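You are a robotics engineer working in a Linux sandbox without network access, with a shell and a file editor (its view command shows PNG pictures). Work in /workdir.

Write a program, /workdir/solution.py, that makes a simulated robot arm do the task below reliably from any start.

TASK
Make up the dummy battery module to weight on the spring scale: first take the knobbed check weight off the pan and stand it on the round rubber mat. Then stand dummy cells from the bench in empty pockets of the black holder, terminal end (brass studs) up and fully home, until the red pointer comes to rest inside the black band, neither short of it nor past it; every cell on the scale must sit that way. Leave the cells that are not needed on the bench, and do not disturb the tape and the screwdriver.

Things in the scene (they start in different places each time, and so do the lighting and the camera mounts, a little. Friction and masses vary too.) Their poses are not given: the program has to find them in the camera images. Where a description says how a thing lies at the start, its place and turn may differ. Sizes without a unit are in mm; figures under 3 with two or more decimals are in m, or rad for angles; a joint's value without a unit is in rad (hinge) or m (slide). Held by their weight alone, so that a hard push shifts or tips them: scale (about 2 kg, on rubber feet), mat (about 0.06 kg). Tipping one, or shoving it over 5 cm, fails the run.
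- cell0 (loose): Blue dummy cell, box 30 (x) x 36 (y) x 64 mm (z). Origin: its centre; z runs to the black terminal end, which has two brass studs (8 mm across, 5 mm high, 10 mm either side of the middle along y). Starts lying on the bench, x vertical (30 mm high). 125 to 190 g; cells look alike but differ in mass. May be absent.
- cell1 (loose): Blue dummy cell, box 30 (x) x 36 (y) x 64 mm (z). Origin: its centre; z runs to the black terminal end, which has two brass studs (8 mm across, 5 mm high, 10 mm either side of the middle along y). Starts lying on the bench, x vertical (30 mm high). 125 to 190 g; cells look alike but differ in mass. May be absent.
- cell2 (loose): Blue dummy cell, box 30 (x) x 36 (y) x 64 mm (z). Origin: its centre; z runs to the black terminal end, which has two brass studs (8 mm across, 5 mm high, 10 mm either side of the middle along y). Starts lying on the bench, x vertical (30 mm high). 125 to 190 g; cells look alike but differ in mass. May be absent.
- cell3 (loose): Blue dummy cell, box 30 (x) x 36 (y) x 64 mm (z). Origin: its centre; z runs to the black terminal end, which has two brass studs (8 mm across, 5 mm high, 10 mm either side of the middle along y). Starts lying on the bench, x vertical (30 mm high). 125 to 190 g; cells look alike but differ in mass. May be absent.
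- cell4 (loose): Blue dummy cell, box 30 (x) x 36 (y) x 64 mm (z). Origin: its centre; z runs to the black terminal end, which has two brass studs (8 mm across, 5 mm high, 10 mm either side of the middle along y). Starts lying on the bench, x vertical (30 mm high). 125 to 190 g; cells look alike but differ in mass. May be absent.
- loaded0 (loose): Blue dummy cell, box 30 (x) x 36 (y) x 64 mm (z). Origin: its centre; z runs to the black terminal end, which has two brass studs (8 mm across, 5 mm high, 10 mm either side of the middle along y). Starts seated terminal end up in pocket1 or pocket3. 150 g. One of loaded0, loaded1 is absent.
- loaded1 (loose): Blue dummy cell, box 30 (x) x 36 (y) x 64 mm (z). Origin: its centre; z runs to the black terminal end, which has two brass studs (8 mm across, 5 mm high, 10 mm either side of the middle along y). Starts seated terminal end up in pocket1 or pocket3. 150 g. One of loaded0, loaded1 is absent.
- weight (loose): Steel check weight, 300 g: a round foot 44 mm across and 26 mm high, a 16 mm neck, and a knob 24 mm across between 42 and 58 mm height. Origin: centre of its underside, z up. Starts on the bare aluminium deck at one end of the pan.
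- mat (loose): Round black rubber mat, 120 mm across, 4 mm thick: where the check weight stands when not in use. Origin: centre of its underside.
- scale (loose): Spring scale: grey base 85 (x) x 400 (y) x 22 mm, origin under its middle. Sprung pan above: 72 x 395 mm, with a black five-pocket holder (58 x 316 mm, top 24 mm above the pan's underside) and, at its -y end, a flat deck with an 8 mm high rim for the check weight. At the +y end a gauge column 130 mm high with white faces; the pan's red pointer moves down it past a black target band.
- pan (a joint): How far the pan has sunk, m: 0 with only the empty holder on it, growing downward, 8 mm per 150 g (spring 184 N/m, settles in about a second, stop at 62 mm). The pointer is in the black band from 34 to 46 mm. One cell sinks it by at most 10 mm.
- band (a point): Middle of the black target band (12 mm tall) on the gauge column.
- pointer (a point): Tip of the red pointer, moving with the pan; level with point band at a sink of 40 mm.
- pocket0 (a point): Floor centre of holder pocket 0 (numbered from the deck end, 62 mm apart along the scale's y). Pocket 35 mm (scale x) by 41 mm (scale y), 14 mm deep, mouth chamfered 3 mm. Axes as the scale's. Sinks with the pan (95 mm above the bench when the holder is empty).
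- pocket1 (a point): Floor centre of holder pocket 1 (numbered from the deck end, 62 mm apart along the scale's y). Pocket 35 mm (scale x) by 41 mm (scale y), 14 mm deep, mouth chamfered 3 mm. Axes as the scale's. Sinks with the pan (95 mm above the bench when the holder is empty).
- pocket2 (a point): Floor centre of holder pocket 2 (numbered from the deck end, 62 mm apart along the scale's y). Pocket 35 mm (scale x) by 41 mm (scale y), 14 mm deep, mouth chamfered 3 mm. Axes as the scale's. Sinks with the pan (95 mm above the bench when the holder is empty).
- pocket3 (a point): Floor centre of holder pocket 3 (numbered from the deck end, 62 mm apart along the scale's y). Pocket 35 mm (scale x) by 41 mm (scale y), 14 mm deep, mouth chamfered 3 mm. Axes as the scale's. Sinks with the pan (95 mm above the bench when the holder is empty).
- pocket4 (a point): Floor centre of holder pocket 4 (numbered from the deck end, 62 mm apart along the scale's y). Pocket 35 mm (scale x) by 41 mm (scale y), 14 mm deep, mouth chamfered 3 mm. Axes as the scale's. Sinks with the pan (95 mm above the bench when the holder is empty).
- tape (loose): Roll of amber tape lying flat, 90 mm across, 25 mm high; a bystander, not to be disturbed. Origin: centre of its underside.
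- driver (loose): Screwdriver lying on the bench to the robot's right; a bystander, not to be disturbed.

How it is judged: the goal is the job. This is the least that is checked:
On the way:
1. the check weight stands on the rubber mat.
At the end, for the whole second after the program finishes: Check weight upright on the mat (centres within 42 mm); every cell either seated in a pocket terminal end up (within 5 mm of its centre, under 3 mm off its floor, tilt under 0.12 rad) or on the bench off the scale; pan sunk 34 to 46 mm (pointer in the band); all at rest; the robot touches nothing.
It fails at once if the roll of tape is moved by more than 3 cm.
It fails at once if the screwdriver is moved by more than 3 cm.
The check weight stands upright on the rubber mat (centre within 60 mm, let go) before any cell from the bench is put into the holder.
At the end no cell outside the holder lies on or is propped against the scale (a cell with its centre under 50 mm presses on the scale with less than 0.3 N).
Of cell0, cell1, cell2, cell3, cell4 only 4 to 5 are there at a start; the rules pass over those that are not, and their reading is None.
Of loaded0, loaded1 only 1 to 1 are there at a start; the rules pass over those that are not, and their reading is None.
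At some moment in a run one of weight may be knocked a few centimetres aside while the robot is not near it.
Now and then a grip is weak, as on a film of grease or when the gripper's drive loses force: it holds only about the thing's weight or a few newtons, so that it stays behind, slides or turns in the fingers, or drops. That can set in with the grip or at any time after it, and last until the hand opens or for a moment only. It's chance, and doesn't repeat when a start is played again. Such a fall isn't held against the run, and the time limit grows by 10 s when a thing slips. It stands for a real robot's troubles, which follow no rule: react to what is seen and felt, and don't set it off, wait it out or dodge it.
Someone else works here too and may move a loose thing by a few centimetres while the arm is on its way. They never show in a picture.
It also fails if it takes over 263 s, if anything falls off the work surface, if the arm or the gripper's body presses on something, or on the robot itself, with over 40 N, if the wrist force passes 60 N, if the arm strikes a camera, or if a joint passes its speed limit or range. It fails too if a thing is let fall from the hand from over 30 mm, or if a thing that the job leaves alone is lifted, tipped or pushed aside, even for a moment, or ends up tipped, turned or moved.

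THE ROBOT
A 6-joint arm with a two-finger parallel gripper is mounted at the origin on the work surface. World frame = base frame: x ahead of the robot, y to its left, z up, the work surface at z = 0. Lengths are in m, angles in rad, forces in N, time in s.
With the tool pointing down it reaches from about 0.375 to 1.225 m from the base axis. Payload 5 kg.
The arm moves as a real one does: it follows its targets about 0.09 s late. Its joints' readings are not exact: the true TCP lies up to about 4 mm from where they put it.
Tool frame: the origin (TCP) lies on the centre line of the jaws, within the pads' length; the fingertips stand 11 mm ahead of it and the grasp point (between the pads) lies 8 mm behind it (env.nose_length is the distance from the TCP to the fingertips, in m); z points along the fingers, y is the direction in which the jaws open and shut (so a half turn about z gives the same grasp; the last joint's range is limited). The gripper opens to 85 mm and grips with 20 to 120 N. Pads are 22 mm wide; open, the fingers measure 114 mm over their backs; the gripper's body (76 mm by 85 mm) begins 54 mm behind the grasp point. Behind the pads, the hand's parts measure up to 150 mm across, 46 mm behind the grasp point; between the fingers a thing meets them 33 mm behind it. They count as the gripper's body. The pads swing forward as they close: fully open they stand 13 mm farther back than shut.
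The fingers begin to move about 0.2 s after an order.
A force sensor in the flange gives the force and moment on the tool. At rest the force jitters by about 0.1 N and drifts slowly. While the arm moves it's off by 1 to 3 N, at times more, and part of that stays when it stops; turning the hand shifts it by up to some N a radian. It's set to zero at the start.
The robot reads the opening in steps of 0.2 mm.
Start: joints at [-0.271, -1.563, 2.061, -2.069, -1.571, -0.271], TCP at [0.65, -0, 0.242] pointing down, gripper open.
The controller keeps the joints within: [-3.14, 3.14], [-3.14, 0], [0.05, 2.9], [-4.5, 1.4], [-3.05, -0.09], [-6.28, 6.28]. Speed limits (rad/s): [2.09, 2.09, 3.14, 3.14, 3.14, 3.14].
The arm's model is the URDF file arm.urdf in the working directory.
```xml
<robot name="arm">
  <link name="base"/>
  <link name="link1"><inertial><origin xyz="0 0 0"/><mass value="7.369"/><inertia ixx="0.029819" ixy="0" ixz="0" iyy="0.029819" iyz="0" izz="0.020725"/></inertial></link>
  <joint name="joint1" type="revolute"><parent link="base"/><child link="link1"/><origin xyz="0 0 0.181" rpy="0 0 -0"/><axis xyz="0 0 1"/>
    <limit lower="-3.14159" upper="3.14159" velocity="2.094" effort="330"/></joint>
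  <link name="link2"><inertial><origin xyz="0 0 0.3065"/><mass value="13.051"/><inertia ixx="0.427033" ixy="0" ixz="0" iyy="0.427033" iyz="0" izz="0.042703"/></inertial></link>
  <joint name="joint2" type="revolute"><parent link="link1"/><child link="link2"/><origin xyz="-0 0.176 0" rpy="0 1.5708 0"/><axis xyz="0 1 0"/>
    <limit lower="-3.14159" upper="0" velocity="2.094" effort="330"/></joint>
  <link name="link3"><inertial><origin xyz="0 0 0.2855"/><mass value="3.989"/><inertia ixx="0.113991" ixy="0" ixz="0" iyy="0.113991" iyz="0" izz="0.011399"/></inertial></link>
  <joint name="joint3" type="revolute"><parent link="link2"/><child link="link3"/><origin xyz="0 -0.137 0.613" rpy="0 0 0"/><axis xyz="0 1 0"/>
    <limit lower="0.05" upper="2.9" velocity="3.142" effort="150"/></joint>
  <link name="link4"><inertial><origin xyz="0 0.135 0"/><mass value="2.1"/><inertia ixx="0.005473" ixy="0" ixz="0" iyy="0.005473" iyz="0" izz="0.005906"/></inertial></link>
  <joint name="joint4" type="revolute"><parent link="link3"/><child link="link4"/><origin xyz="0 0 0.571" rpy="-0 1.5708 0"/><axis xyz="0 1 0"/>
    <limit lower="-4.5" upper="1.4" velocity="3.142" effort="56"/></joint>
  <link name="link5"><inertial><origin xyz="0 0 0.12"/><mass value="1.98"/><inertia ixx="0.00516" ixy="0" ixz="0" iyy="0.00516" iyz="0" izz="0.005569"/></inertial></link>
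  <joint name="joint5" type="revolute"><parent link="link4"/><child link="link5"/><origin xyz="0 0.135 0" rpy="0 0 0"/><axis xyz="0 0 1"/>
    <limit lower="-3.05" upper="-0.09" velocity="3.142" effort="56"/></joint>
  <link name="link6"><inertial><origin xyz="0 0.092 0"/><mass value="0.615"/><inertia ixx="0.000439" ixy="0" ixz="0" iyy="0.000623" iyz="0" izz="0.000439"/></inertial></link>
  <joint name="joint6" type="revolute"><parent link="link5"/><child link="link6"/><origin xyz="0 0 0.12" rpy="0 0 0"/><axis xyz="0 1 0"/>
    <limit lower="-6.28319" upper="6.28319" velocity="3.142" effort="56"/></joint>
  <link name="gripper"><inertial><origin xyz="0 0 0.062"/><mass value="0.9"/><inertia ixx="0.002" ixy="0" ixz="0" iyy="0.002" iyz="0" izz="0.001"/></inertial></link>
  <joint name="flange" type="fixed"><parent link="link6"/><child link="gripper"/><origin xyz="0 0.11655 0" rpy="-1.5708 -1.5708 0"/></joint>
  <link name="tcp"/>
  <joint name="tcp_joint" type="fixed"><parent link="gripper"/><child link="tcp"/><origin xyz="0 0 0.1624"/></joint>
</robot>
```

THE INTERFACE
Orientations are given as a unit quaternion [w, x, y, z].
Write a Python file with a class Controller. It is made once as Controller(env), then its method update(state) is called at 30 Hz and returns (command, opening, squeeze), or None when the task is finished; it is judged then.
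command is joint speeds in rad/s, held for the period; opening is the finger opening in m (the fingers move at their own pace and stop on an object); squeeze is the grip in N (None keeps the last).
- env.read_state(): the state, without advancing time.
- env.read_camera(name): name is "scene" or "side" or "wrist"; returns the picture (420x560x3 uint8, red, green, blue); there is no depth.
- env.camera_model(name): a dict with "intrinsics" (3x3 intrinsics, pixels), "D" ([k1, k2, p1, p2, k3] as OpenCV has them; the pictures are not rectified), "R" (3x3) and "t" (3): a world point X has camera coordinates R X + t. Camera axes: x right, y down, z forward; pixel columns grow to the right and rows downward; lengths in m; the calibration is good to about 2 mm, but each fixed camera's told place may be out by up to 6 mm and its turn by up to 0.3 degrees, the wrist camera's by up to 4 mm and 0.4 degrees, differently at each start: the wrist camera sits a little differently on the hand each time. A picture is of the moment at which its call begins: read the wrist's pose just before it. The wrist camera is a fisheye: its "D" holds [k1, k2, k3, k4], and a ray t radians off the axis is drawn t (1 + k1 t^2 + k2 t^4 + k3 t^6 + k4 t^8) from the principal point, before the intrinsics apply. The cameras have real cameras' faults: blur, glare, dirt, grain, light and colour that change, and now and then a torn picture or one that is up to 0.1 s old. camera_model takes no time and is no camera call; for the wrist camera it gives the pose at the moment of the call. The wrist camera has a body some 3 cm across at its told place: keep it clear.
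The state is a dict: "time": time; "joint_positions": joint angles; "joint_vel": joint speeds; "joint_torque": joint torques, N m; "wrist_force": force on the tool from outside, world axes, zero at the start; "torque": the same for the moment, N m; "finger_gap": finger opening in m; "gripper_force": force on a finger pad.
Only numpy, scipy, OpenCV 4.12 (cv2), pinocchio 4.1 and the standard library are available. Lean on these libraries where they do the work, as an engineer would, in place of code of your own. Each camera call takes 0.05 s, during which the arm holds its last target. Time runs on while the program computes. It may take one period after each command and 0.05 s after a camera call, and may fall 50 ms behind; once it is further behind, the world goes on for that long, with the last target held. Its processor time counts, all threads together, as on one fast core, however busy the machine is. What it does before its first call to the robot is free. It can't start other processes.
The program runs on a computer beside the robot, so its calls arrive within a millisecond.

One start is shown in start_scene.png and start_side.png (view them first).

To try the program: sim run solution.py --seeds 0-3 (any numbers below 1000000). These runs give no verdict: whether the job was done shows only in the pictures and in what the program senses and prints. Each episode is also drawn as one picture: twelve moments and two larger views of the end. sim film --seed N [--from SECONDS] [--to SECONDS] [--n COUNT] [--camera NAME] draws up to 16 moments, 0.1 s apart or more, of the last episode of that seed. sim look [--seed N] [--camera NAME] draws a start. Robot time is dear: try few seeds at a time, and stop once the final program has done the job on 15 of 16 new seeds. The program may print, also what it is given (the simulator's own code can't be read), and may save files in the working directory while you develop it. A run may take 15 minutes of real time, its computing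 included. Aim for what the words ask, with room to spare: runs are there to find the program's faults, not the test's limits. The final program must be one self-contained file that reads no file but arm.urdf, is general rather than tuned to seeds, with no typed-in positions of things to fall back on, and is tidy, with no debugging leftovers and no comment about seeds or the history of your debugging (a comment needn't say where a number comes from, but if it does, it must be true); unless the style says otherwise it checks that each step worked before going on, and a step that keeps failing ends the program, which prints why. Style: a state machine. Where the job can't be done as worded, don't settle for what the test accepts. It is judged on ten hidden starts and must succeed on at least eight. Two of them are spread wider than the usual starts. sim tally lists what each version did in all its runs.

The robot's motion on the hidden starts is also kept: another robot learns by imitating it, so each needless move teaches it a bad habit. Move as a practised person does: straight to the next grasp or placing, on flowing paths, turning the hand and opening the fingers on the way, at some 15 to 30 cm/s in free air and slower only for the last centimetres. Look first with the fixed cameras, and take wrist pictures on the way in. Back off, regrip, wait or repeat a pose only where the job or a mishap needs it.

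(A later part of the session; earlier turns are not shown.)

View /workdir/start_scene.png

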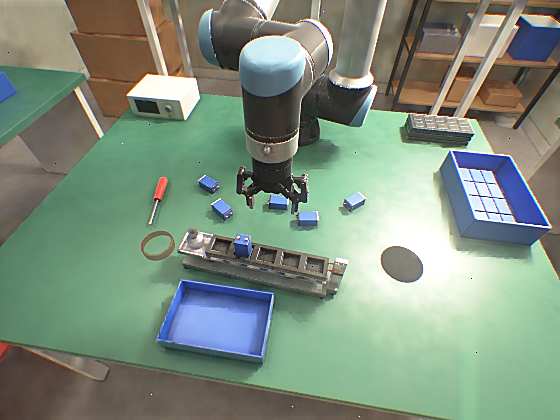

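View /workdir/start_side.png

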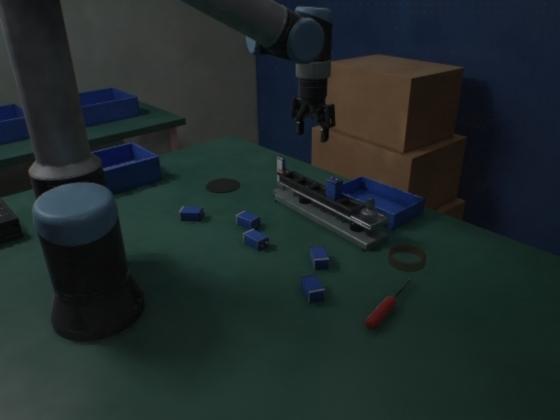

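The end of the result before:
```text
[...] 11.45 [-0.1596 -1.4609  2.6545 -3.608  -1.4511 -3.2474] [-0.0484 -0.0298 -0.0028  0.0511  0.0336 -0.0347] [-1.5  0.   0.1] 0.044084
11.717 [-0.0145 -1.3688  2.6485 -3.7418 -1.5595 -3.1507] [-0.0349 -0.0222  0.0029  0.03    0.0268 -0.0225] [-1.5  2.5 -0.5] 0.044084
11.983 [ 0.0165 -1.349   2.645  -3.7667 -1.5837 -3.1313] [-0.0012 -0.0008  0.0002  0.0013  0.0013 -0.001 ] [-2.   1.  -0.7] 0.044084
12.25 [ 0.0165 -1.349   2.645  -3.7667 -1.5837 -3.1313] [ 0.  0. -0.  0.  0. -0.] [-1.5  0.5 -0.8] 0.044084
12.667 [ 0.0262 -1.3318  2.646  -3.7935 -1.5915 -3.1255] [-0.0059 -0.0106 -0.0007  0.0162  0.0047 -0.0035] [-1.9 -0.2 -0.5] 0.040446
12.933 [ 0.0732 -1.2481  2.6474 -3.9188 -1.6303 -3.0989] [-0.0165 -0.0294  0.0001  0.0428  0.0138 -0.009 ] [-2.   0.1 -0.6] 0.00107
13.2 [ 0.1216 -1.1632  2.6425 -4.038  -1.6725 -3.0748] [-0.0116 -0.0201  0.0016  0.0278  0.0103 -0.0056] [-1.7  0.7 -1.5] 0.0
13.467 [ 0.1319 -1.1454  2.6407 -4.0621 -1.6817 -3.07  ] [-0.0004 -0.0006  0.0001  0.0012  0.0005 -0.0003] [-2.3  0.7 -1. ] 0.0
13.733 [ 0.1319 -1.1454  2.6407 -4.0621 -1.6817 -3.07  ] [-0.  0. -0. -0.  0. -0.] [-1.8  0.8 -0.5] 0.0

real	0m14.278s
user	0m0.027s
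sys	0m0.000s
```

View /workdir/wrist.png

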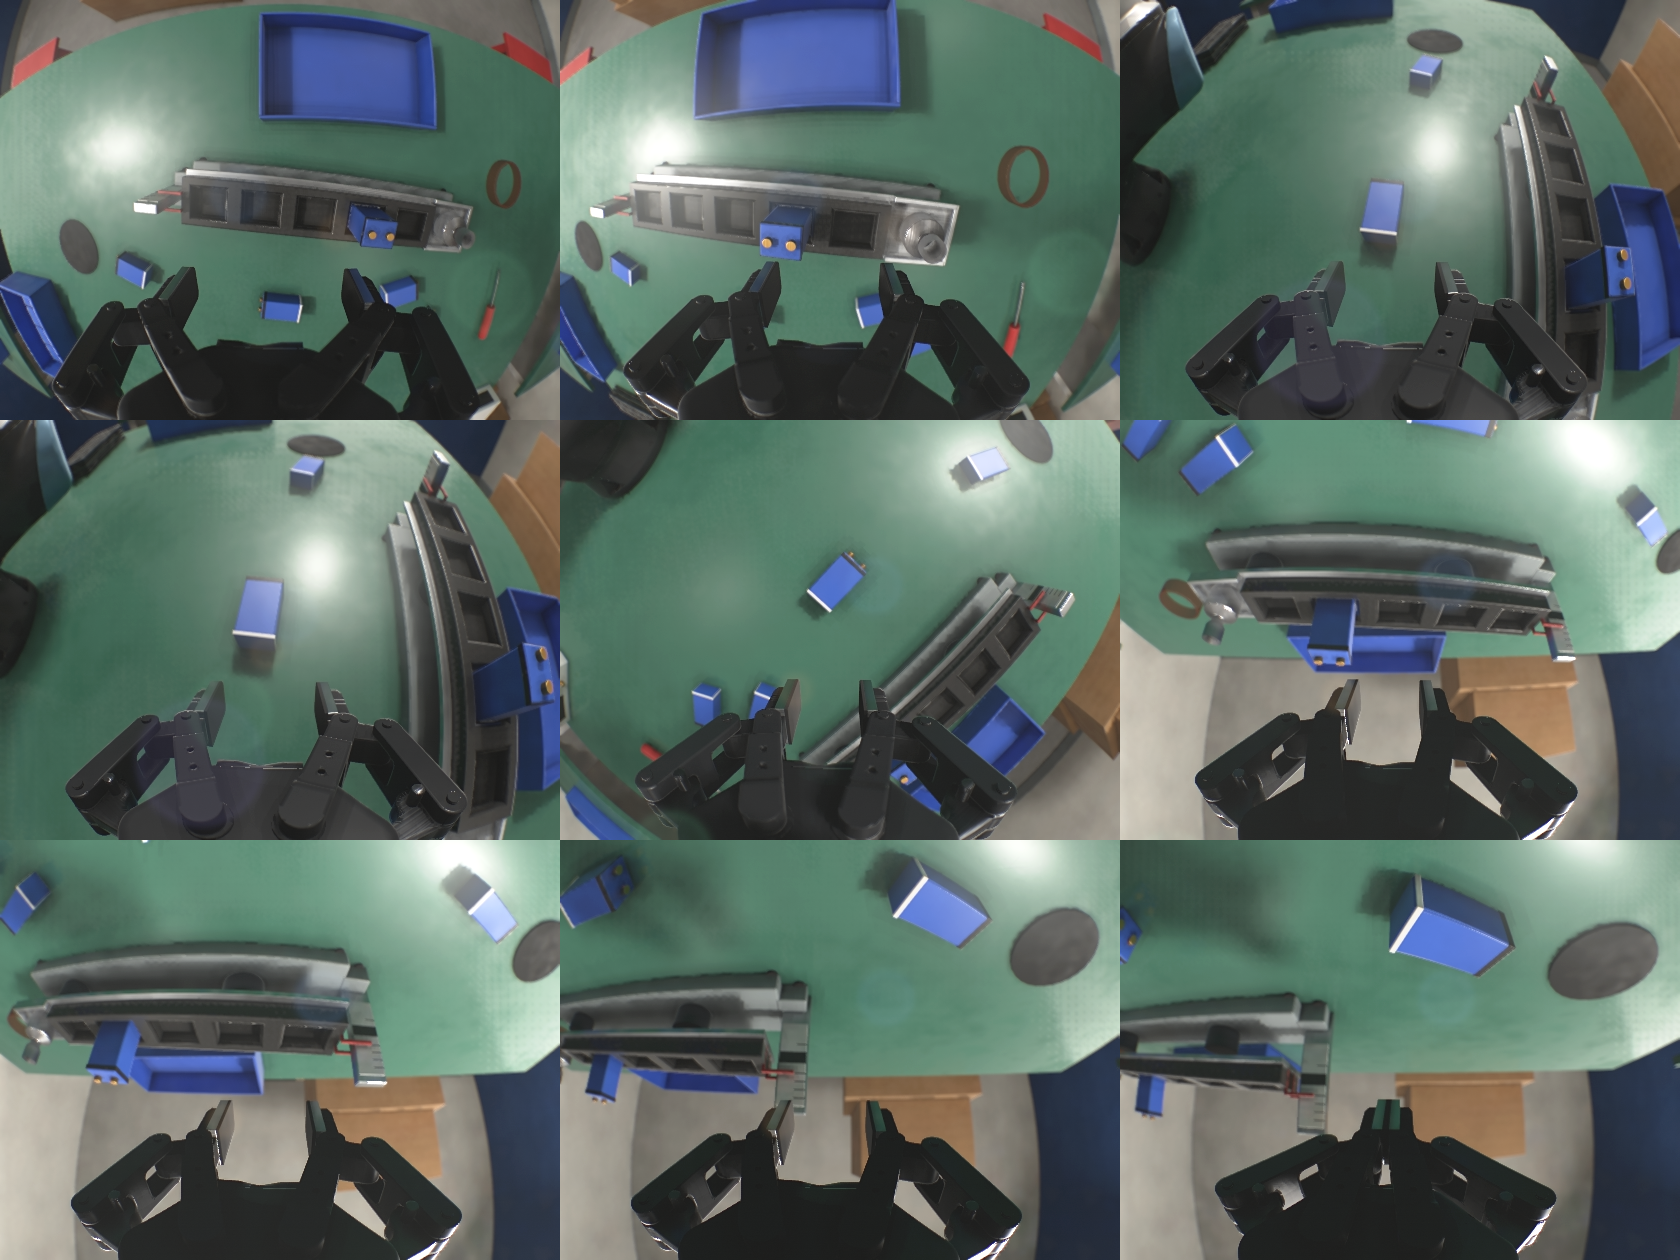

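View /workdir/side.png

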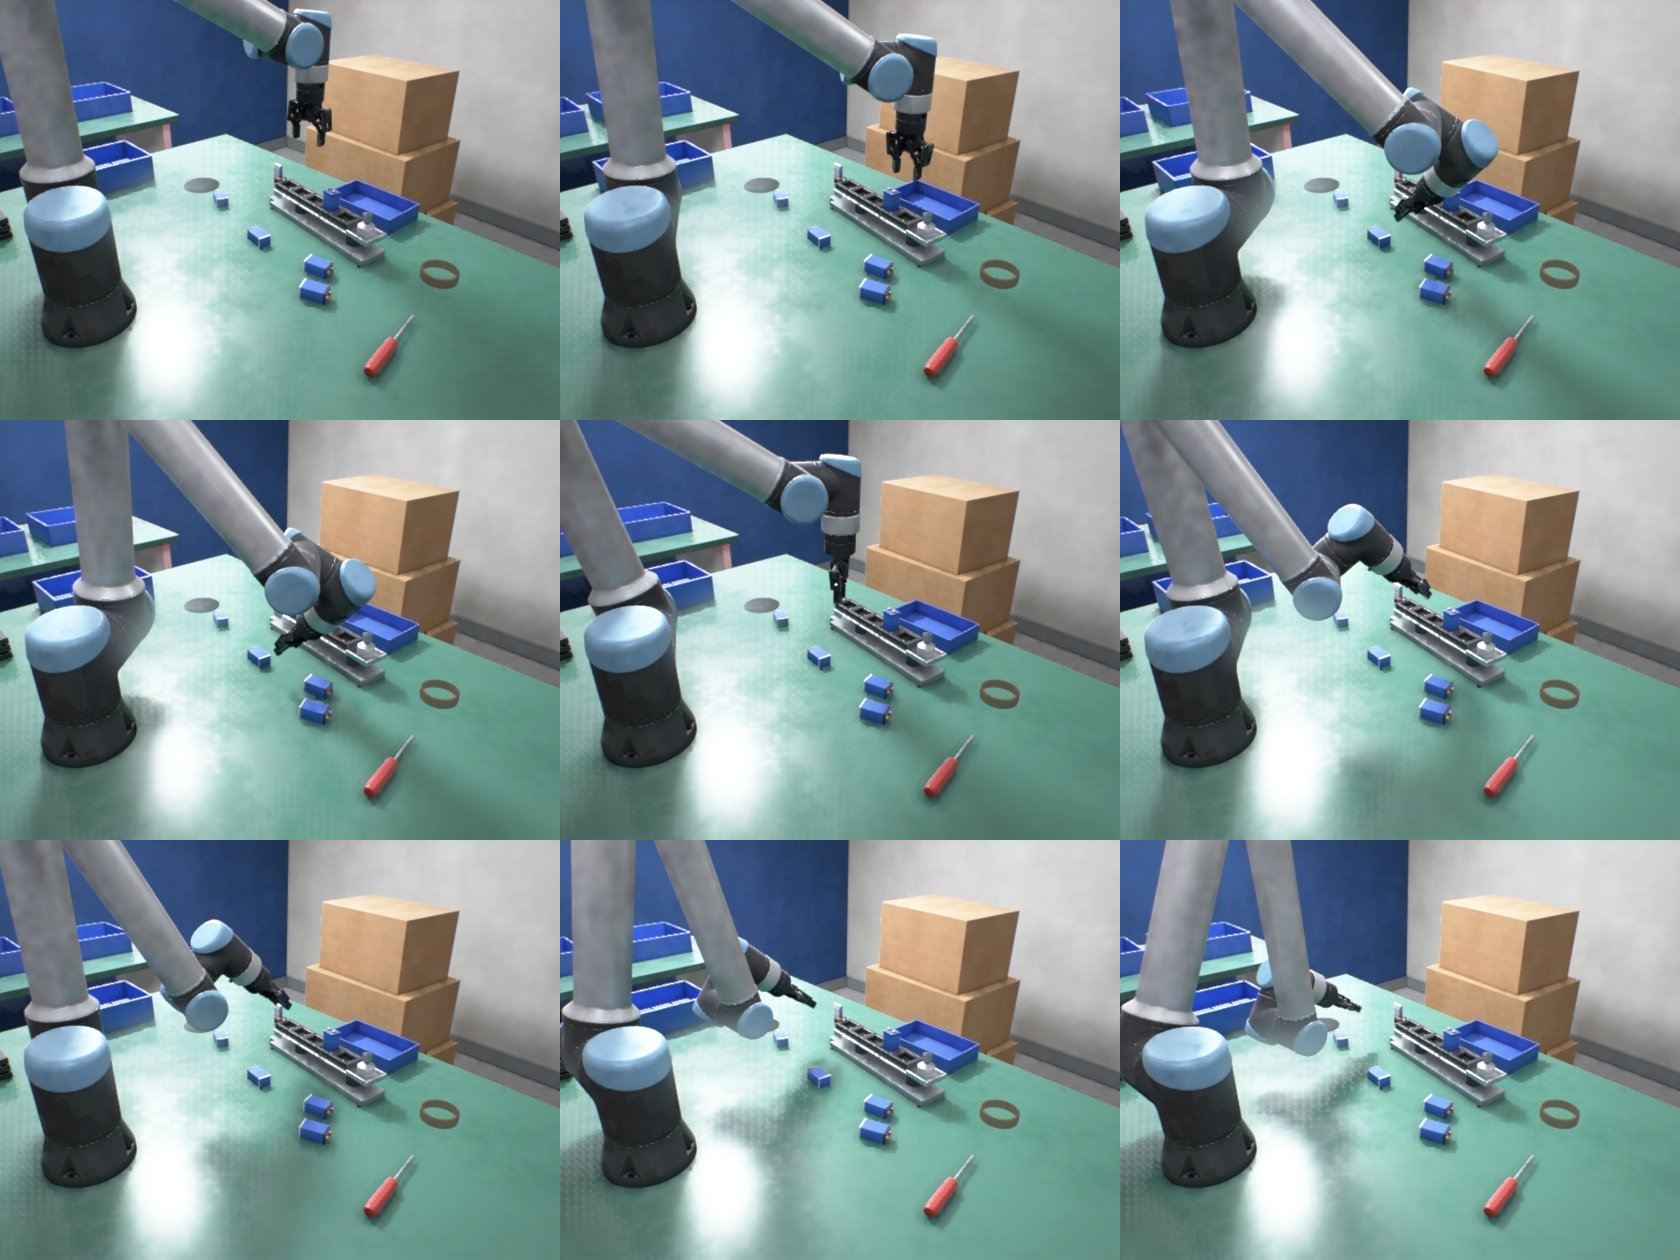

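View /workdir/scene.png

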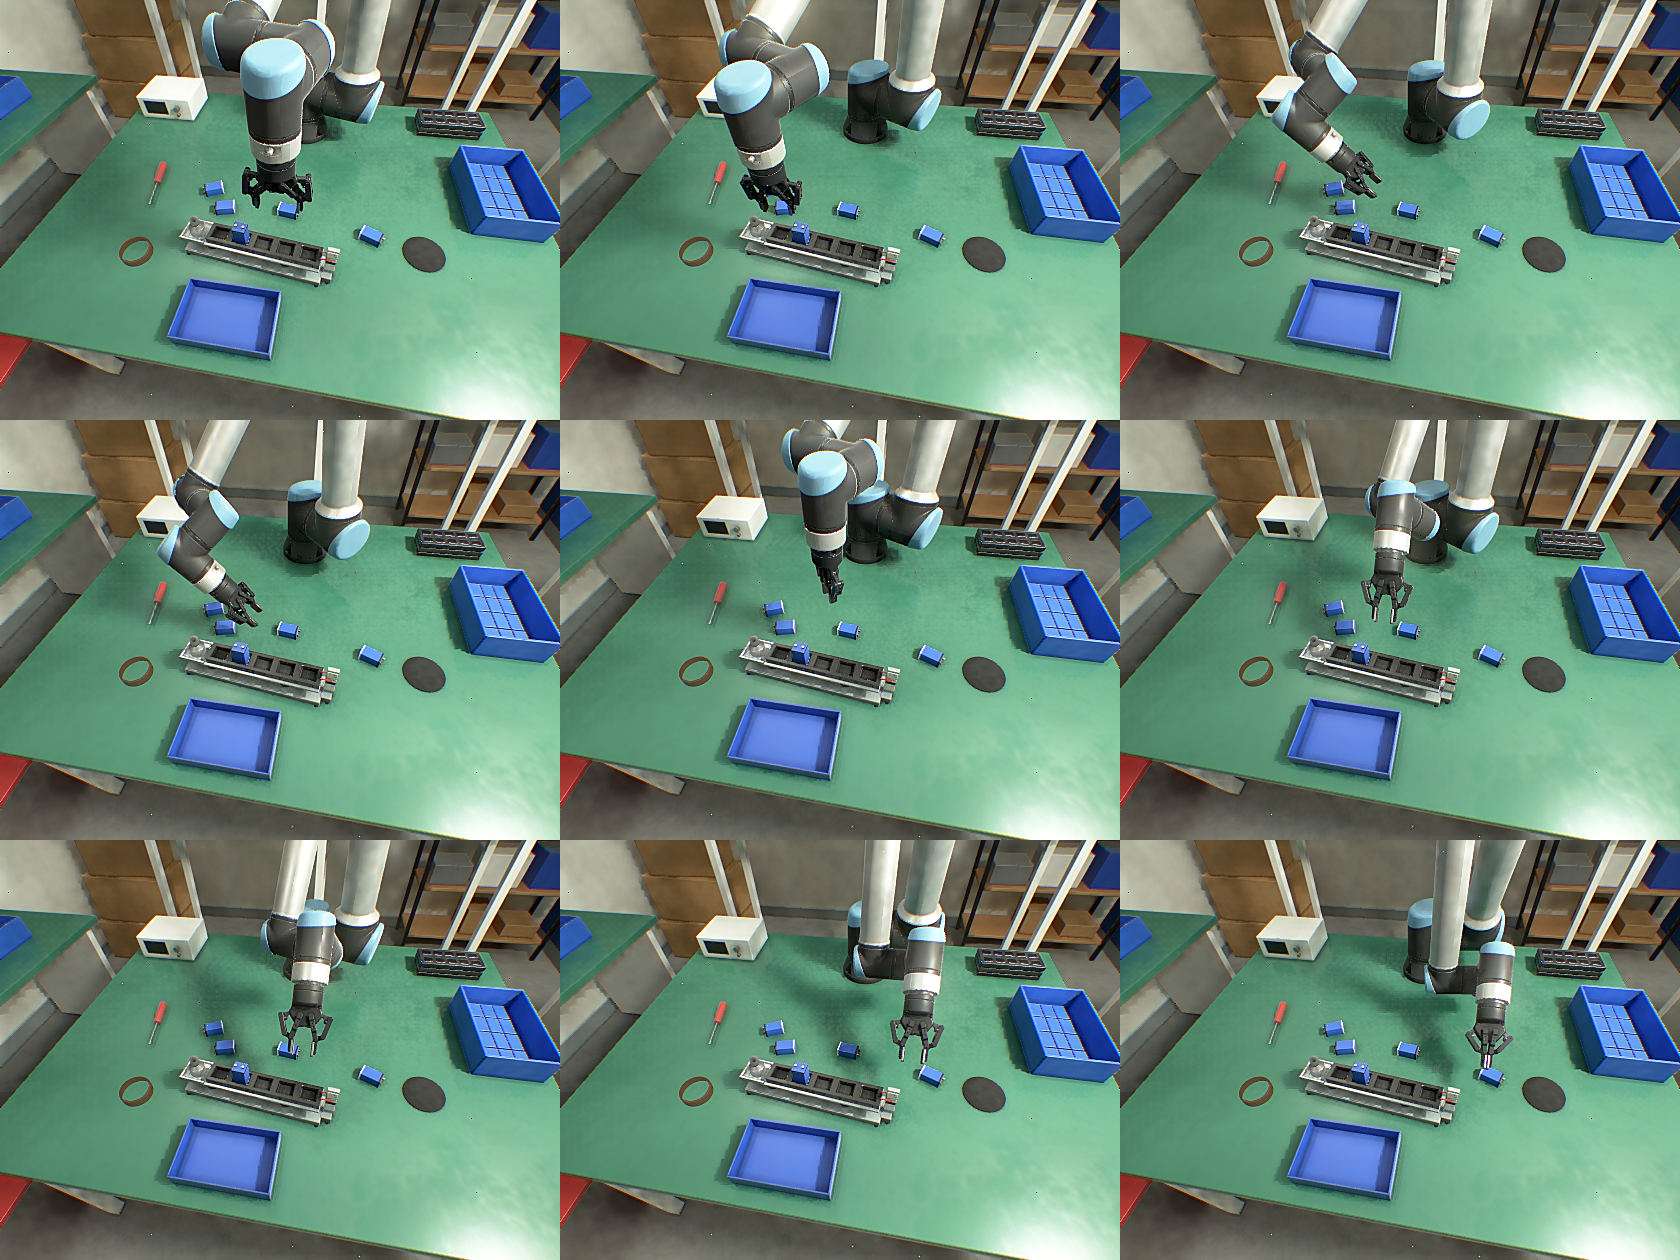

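```bash
cd /workdir; cat > geo.py <<'E'
import pickle,cv2,numpy as np
from scipy.optimize import least_squares
P,L=pickle.load(open('data/probe1.pkl','rb'))
W=[p for p in P if p[0]=='wrist']
def zoom(im,x0,x1,y0,y1,k,g=0.6):
    a=(255*(im[y0:y1,x0:x1,::-1]/255.)**g).astype(np.uint8)
    return cv2.resize(a,None,fx=k,fy=k,interpolation=cv2.INTER_CUBIC)
if __name__=='__main__':
  cv2.imwrite('z.png',np.vstack([zoom(W[1][2],10,430,140,280,4),zoom(W[6][2],0,420,90,260,4),np.hstack([zoom(W[7][2],100,310,120,280,4),zoom(W[8][2],60,270,140,300,4)])]))
E
python3 geo.py
```

View /workdir/z.png

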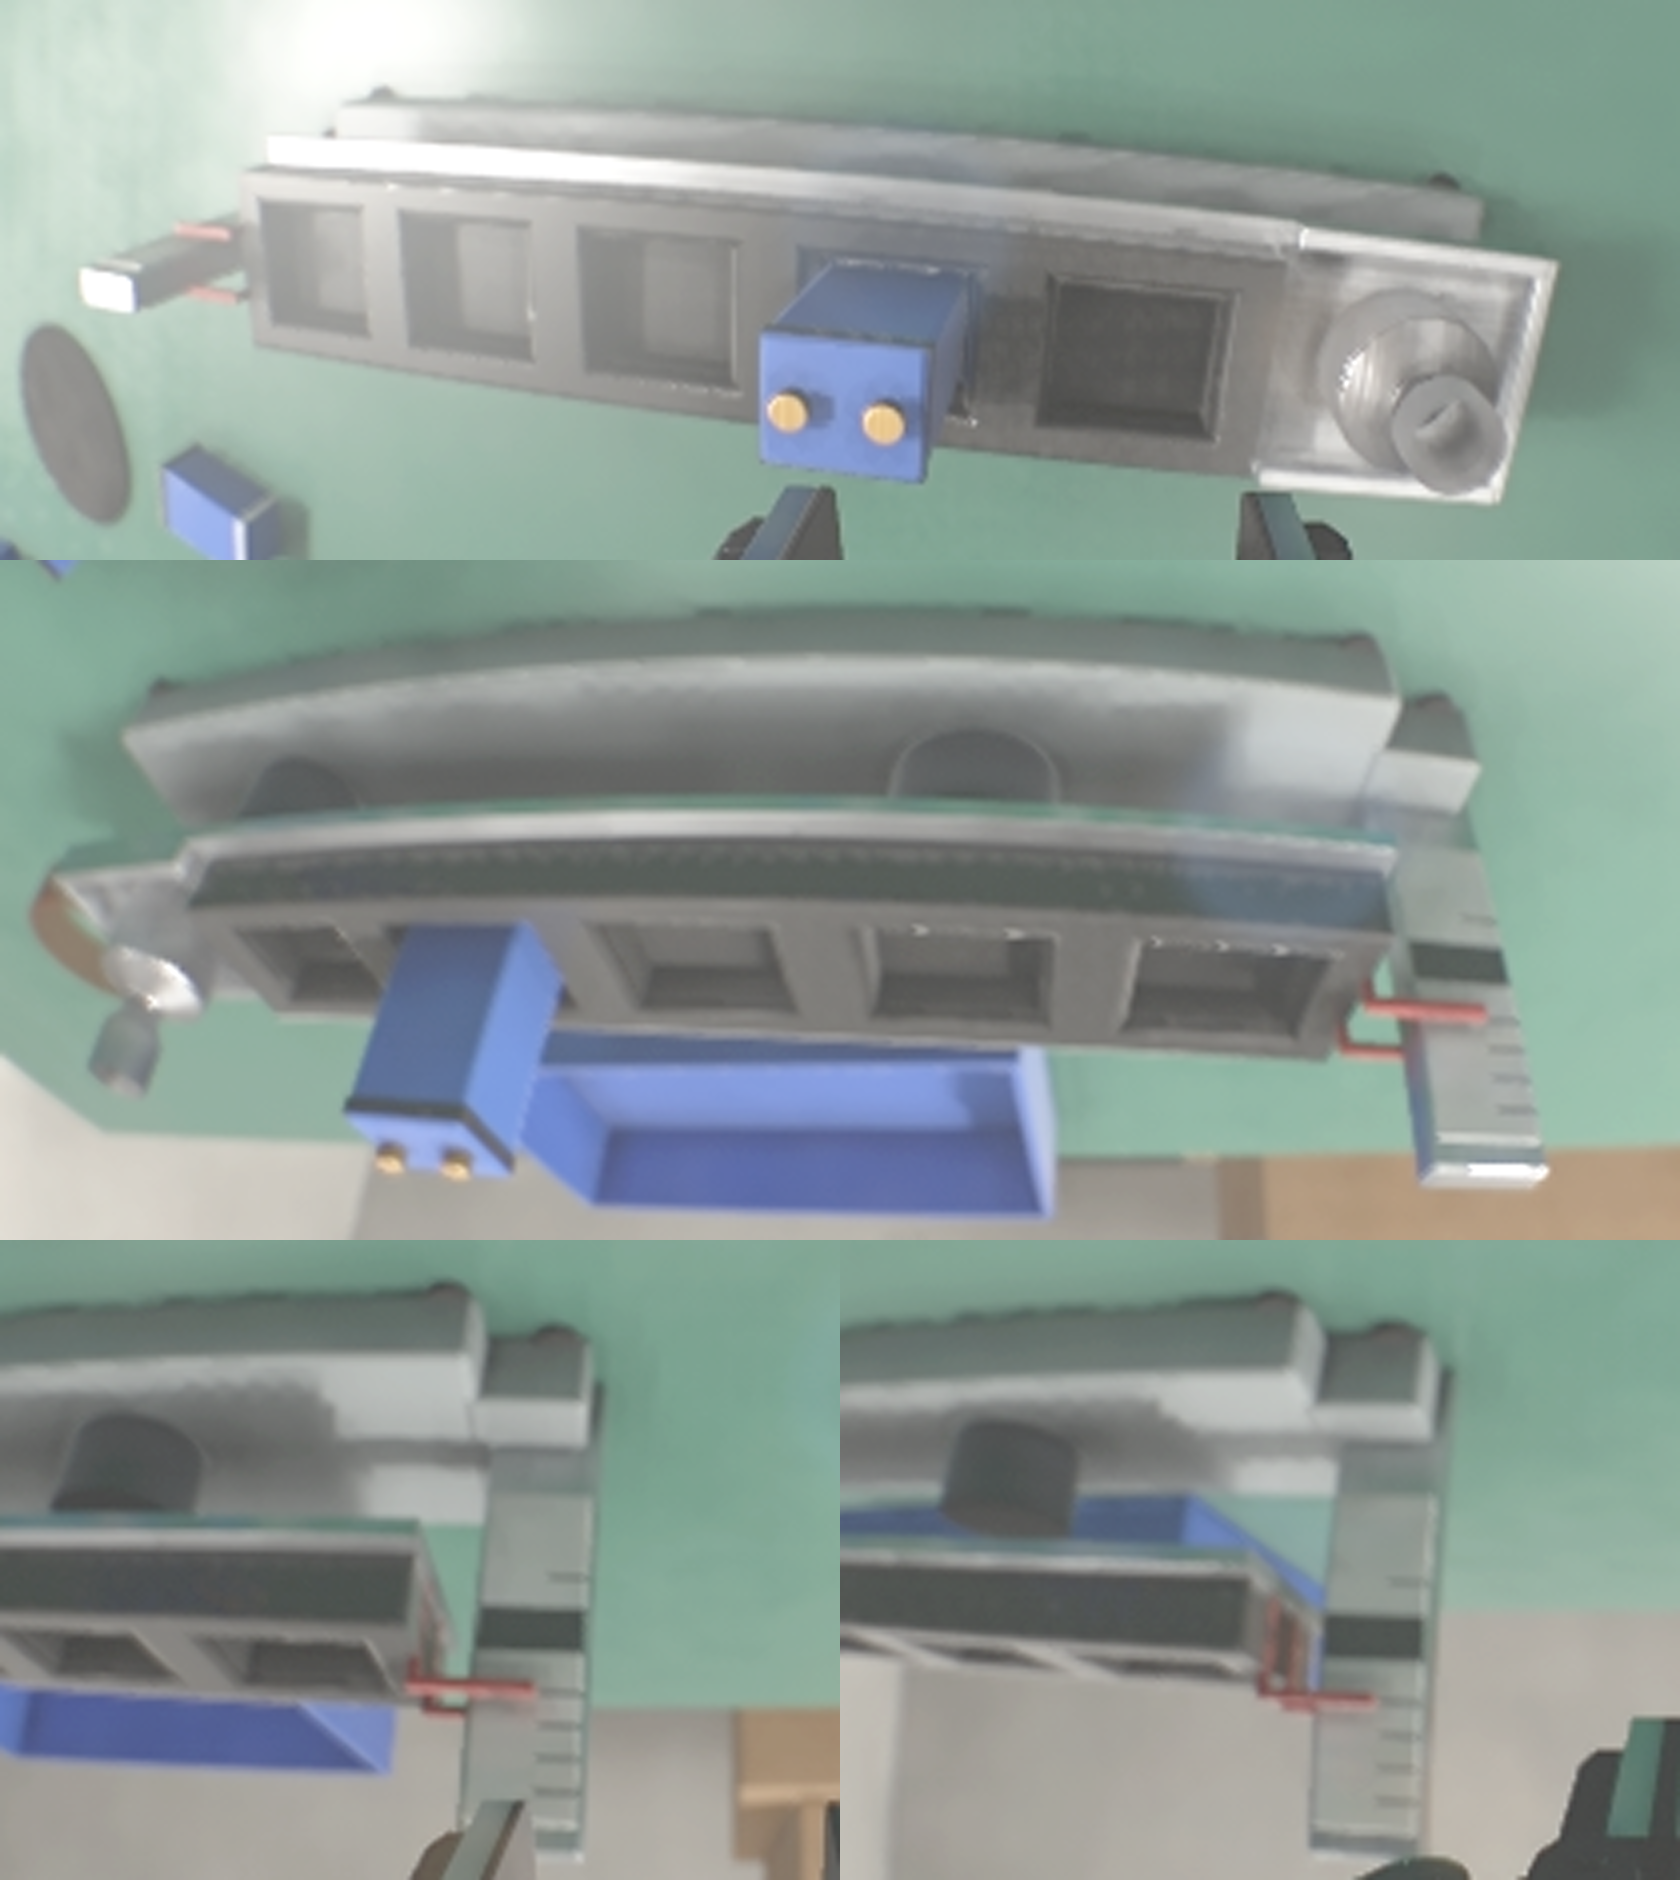

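```bash
cd /workdir; cat > ba.py <<'E'
from geo import *
from scipy.spatial.transform import Rotation as Rot
V={'A':(1,10,140,0,0),'B':(6,0,90,0,560),'C':(7,100,120,0,1240),'D':(8,60,140,840,1240)}
g0=dict(s=24,by=-39.5,bz=22,bx=42.5,pz=4,px=36,py=158,ry=-237,rz=12,tx=-8,ty=190,tz=85,b0=175,b1=200,bf=-6,bl=62,bh=74,cx=6,cz=130,c0=175,c1=200,kx=0,ky=-200,kz=120)
def obs(g):
    g=type('G',(),g); H=109-g.s; U=85-g.s
    return [((-29,158,H),dict(A=(252,343),B=(1392,935),C=(410,1622),D=(1247,1637))),((29,158,H),dict(A=(243,178),B=(1332,1058))),((-29,-158,H),dict(A=(1250,475),B=(190,908))),((29,-158,H),dict(A=(1283,262))),
    ((20.5,-100.5,H),dict(A=(1046,270))),((20.5,-147.5,H),dict(A=(1240,292))),((-20.5,-147.5,H),dict(A=(1215,442))),((-20.5,-100.5,H),dict(A=(1034,425))),
    ((20.5,147.5,H),dict(A=(258,198),B=(1298,1040))),((-20.5,147.5,H),dict(A=(267,322),B=(1345,953))),((-20.5,100.5,H),dict(A=(370,338),B=(1135,935))),((20.5,100.5,H),dict(B=(1118,1028))),
    ((0,-52,H+55),dict(A=(787,413),B=(456,1167))),((0,-72,H+55),dict(A=(883,424),B=(388,1162))),
    ((-g.bx,g.by+200,g.bz),dict(B=(1398,700),C=(470,1355),D=(1305,1372))),((-g.bx,g.by-200,g.bz),dict(B=(122,737))),((g.bx,g.by-200,g.bz),dict(A=(1483,205))),((g.bx,g.by+200,g.bz),dict(A=(338,110))),
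    ((g.px,g.py,U+g.pz),dict(A=(268,140))),((-g.px,g.py,U+g.pz),dict(B=(1395,853),C=(420,1535))),
    ((36,g.ry,U+g.rz),dict(A=(1558,263))),((-36,g.ry,U+g.rz),dict(A=(1500,503))),
    ((g.tx,g.ty,g.tz),dict(B=(1486,1013),C=(536,1692),D=(1375,1700))),
    ((g.bf,g.b0,g.bl),dict(B=(1408,942),C=(480,1607),D=(1326,1613))),((g.bf,g.b1,g.bl),dict(B=(1500,950),C=(586,1610),D=(1422,1617))),((g.bf,g.b1,g.bh),dict(B=(1508,985),C=(585,1651),D=(1421,1657))),((g.bf,g.b0,g.bh),dict(B=(1417,978),C=(477,1648),D=(1324,1654))),
    ((g.cx,g.c1,g.cz),dict(A=(80,268))),((g.cx,g.c0,g.cz),dict(A=(135,280))),((-g.cx,g.c0,g.cz),dict(A=(137,312),B=(1432,1163))),((-g.cx,g.c1,g.cz),dict(A=(82,300),B=(1547,1165))),
    ((g.kx,g.ky,g.kz),dict(A=(1447,437),B=(120,1085)))]
def proj(m,X,c):
    Y=(X@m['R'].T+m['t'])@Rot.from_rotvec(c[3:]*1e-3).as_matrix().T+c[:3]*1e-3
    return cv2.fisheye.projectPoints(Y.reshape(-1,1,3),np.zeros(3),np.zeros(3),m['intrinsics'],m['D'])[0].reshape(-1,2)
def res(x):
    g=dict(zip(g0,x[9:])); r=[]
    for X,o in obs(g):
        Xw=(Rot.from_euler('z',x[2]).apply(X)+[x[0],x[1],0])*1e-3
        for k,uv in o.items():
            i,x0,y0,a,b=V[k]; r+=list(proj(W[i][1],Xw[None],x[3:9])[0]-[x0+(uv[0]-a+.5)/4-.5,y0+(uv[1]-b+.5)/4-.5])
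    return np.r_[r,x[3:6]/6,x[6:9]/10]
s=least_squares(res,np.r_[680,0,0,np.zeros(6),list(g0.values())],loss='soft_l1')
print(s.x[:9].round(3),{k:round(float(v),1) for k,v in zip(g0,s.x[9:])}); print(s.fun.round(1))
E
python3 ba.py
```

```text
[ 6.48293e+02 -4.41860e+01 -1.17000e-01  9.32000e-01  7.11100e+00
 -2.47300e+00 -7.90000e-02  1.22200e+00 -7.98600e+00] {'s': 27.8, 'by': -34.0, 'bz': 16.1, 'bx': 39.7, 'pz': 5.4, 'px': 34.7, 'py': 158.9, 'ry': -236.3, 'rz': 14.7, 'tx': -10.6, 'ty': 185.8, 'tz': 89.2, 'b0': 170.6, 'b1': 196.2, 'bf': -6.5, 'bl': 67.1, 'bh': 77.6, 'cx': 5.0, 'cz': 125.6, 'c0': 167.9, 'c1': 198.7, 'kx': 2.1, 'ky': -193.5, 'kz': 121.2}
[ 0.1  0.6  1.6 -0.7 -0.1  0.3 -0.2  3.2 -1.7 -2.1 -0.9 -0.2 -0.4  0.4
 -1.4 -0.4  0.5 -0.2  0.2 -0.1 -0.5 -0.5 -0.3  0.4 -0.7  0.2 -0.  -0.1
  0.1 -0.1  0.6  0.5 -0.5 -0.8  0.3  0.6 -0.2  0.1 -0.6  0.5  0.4 -0.7
  1.1  0.3  0.4 -0.6  1.7 -0.1  0.4  0.5  0.1  0.3 -1.8 -0.6  0.2 -0.5
 -0.2  0.8 -0.2 -0.4  0.4  0.5  0.7 -0.4 -0.3  0.3  0.  -0.2  0.   0.1
 -0.   0.2 -0.  -0.7  0.   0.4  0.2 -0.1  0.3 -0.1  0.1  0.1  0.1  0.1
 -0.4  0.   0.6 -0.1  0.   0.  -0.6 -0.1  0.2  0.4 -0.5 -0.2  0.1 -0.3
 -0.2  0.2  0.3  0.4 -0.9 -0.6 -0.4 -0.4 -0.6 -0.1  0.9  0.2  0.5  0.1
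  0.3  0.4  1.2 -0.1  0.2  1.2 -0.4 -0.   0.1 -0.8]
```

```bash
cd /workdir; sed -i 's/^def res(x):/def res0(x):/; /^s=least/,$d' ba.py; sed -i 's/s=24,by/s=24,mx=20.5,my=23.5,hx=29,hy=158,by/; s/((-29,158/((-g.hx,g.hy/; s/((29,158/((g.hx,g.hy/; s/((-29,-158/((-g.hx,-g.hy/; s/((29,-158/((g.hx,-g.hy/; s/(20\.5,/(g.mx,/g; s/(-20\.5,/(-g.mx,/g; s/-100\.5,H/-124+g.my,H/g; s/-147\.5,H/-124-g.my,H/g;  s/,100\.5,H/,124-g.my,H/g; s/,147\.5,H/,124+g.my,H/g' ba.py; cat >> ba.py <<'E'
def res(x):
    g=dict(zip(g0,x[33:])); r=[]; pv=x[9:33].reshape(4,6)
    for X,o in obs(g):
        Xw=(Rot.from_euler('z',x[2]).apply(X)+[x[0],x[1],0])*1e-3
        for k,uv in o.items():
            i,x0,y0,a,b=V[k]; r+=list(proj(W[i][1],Xw[None],x[3:9]+pv['ABCD'.index(k)])[0]-[x0+(uv[0]-a+.5)/4-.5,y0+(uv[1]-b+.5)/4-.5])
    return np.r_[r,x[3:6]/6,x[6:9]/10,(pv/[4,4,4,6,6,6]).ravel(),(g['s']-24)*3]
s=least_squares(res,np.r_[680,0,0,np.zeros(30),list(g0.values())],loss='soft_l1',f_scale=.5)
np.set_printoptions(suppress=True)
print(s.x[:9].round(3),s.x[9:33].reshape(4,6).round(1),{k:round(float(v),1) for k,v in zip(g0,s.x[33:])}); print(s.fun.round(1))
E
python3 ba.py
```

```text
[646.578 -43.853  -0.113   1.007   3.416   0.039  -2.673   1.368  -5.141] [[ 0.2  0.9 -0.5  1.2  0.7 -0.3]
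 [-0.5  0.4 -0.5 -1.5 -0.9 -1.2]
 [ 0.9  0.2 -0.8 -0.2  0.3 -0.8]
 [-0.2 -0.4  3.2 -0.4  0.3  0.9]] {'s': 24.0, 'mx': 20.0, 'my': 23.4, 'hx': 28.0, 'hy': 157.0, 'by': -34.5, 'bz': 20.1, 'bx': 39.3, 'pz': 6.1, 'px': 35.0, 'py': 158.2, 'ry': -235.4, 'rz': 14.6, 'tx': -11.7, 'ty': 184.8, 'tz': 93.9, 'b0': 169.7, 'b1': 195.1, 'bf': -7.6, 'bl': 71.9, 'bh': 82.3, 'cx': 5.0, 'cz': 129.1, 'c0': 167.6, 'c1': 198.1, 'kx': 2.3, 'ky': -192.6, 'kz': 125.1}
[ 0.2  0.   0.4 -0.3 -0.1  0.2  0.6  2.2 -1.5 -1.3 -1.4 -0.4 -0.8 -0.4
 -1.  -0.1 -0.3  0.6  0.4  0.3 -0.3 -0.1  0.1  0.1 -0.4 -0.1 -0.2  0.3
  0.2 -0.2  0.4  0.2 -0.6 -0.6 -0.1  0.3 -0.3  0.3 -0.6  0.4  0.2 -0.7
  0.2  0.3  0.3 -0.5  0.7 -0.   0.1  0.6  0.9 -0.1 -0.6 -0.6 -0.1 -0.3
  0.7  1.  -0.2 -0.1  0.2  0.4  0.4 -0.4 -0.2  0.3  0.  -0.5  0.   0.2
  0.1  0.4  0.  -0.4 -0.1  0.   0.2 -0.   0.2 -0.   0.1 -0.1  0.2  0.2
 -0.2  0.2  0.3 -0.2  0.2  0.1 -0.5  0.  -0.1  0.2 -0.5 -0.1  0.1 -0.2
 -0.2 -0.1  0.4  0.4 -1.  -0.6 -0.4 -0.4 -0.6 -0.1  0.9  0.2  0.5  0.1
  0.2  0.2  1.  -0.1  0.2  0.6  0.  -0.3  0.1 -0.5  0.1  0.2 -0.1  0.2
  0.1 -0.1 -0.1  0.1 -0.1 -0.2 -0.1 -0.2  0.2  0.  -0.2 -0.   0.  -0.1
 -0.  -0.1  0.8 -0.1  0.1  0.2 -0. ]
```

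```bash
cd /workdir; python3 -c "
from geo import *
import glob
D=[pickle.load(open(f,'rb')) for f in sorted(glob.glob('data/start*.pkl'))]
a=np.hstack([zoom(W[8][2],310,460,20,150,6,.8),zoom(W[4][2],220,350,100,230,6,.8)])
b=np.hstack([zoom(W[0][2],110,250,250,360,6,.45),zoom(W[0][2],310,450,250,360,6,.45)])
c=np.hstack([zoom(D[0]['wrist'][1][0],110,250,250,360,6,.45),zoom(D[0]['wrist'][1][0],310,450,250,360,6,.45)])
cv2.imwrite('z.png',np.vstack([a,b,c]))"
```

View /workdir/z.png

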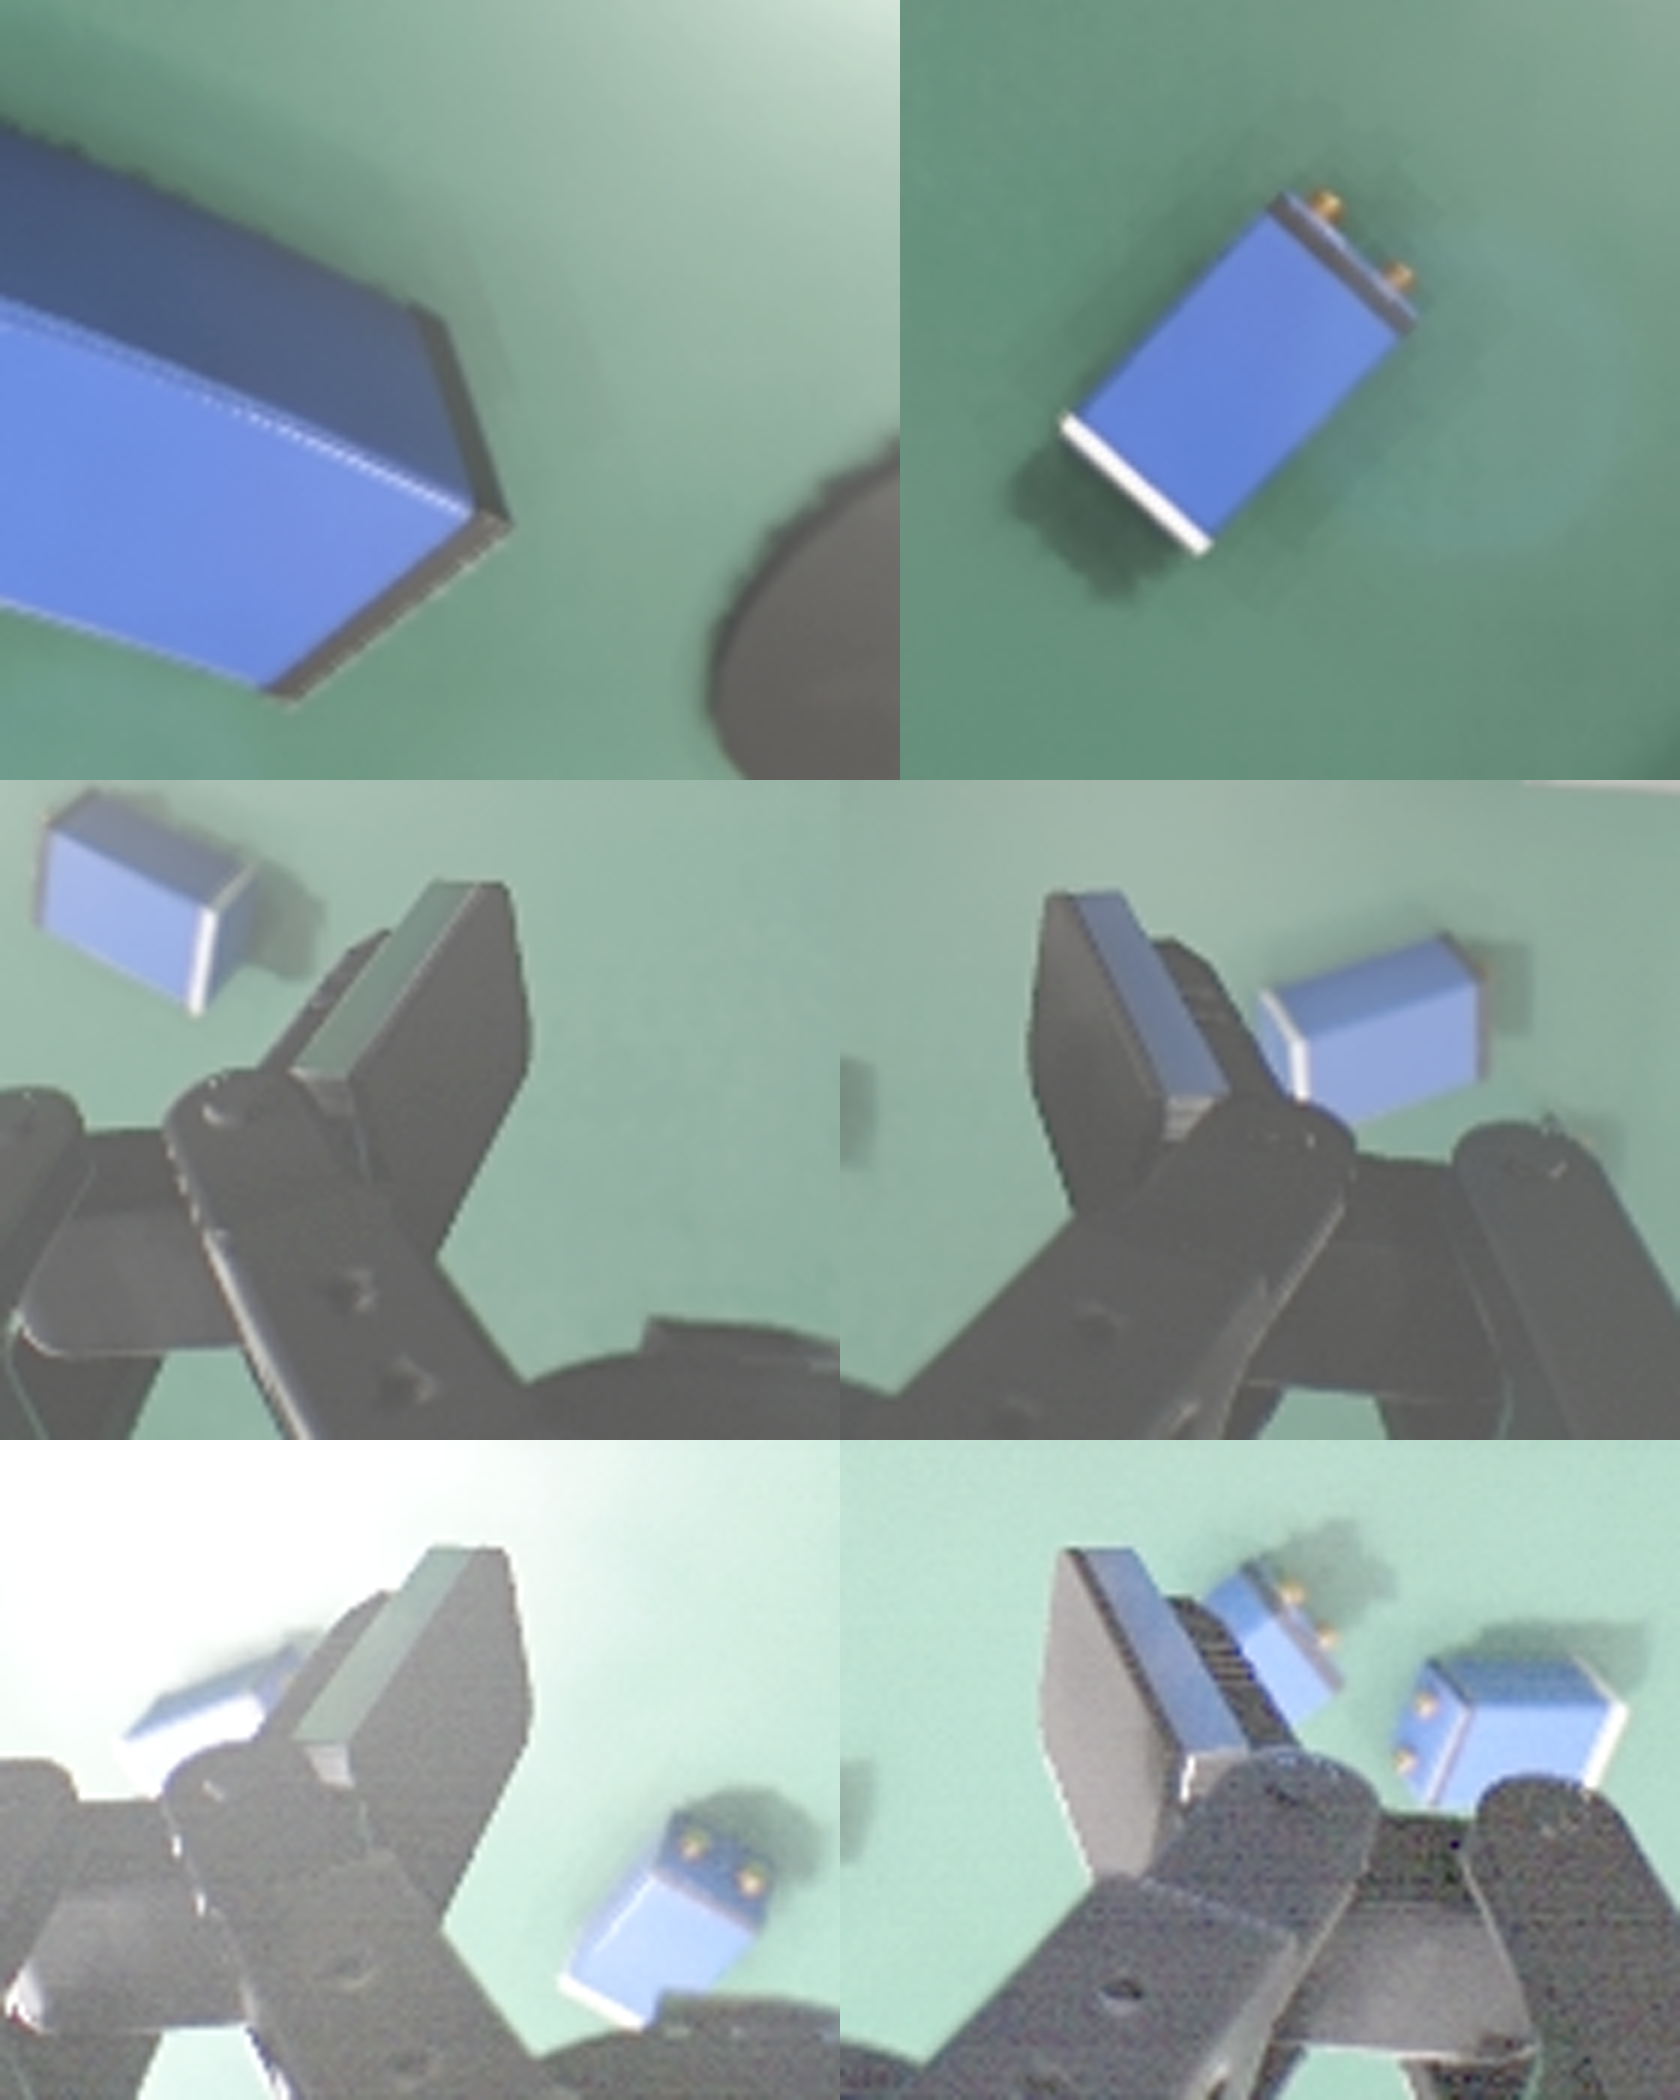

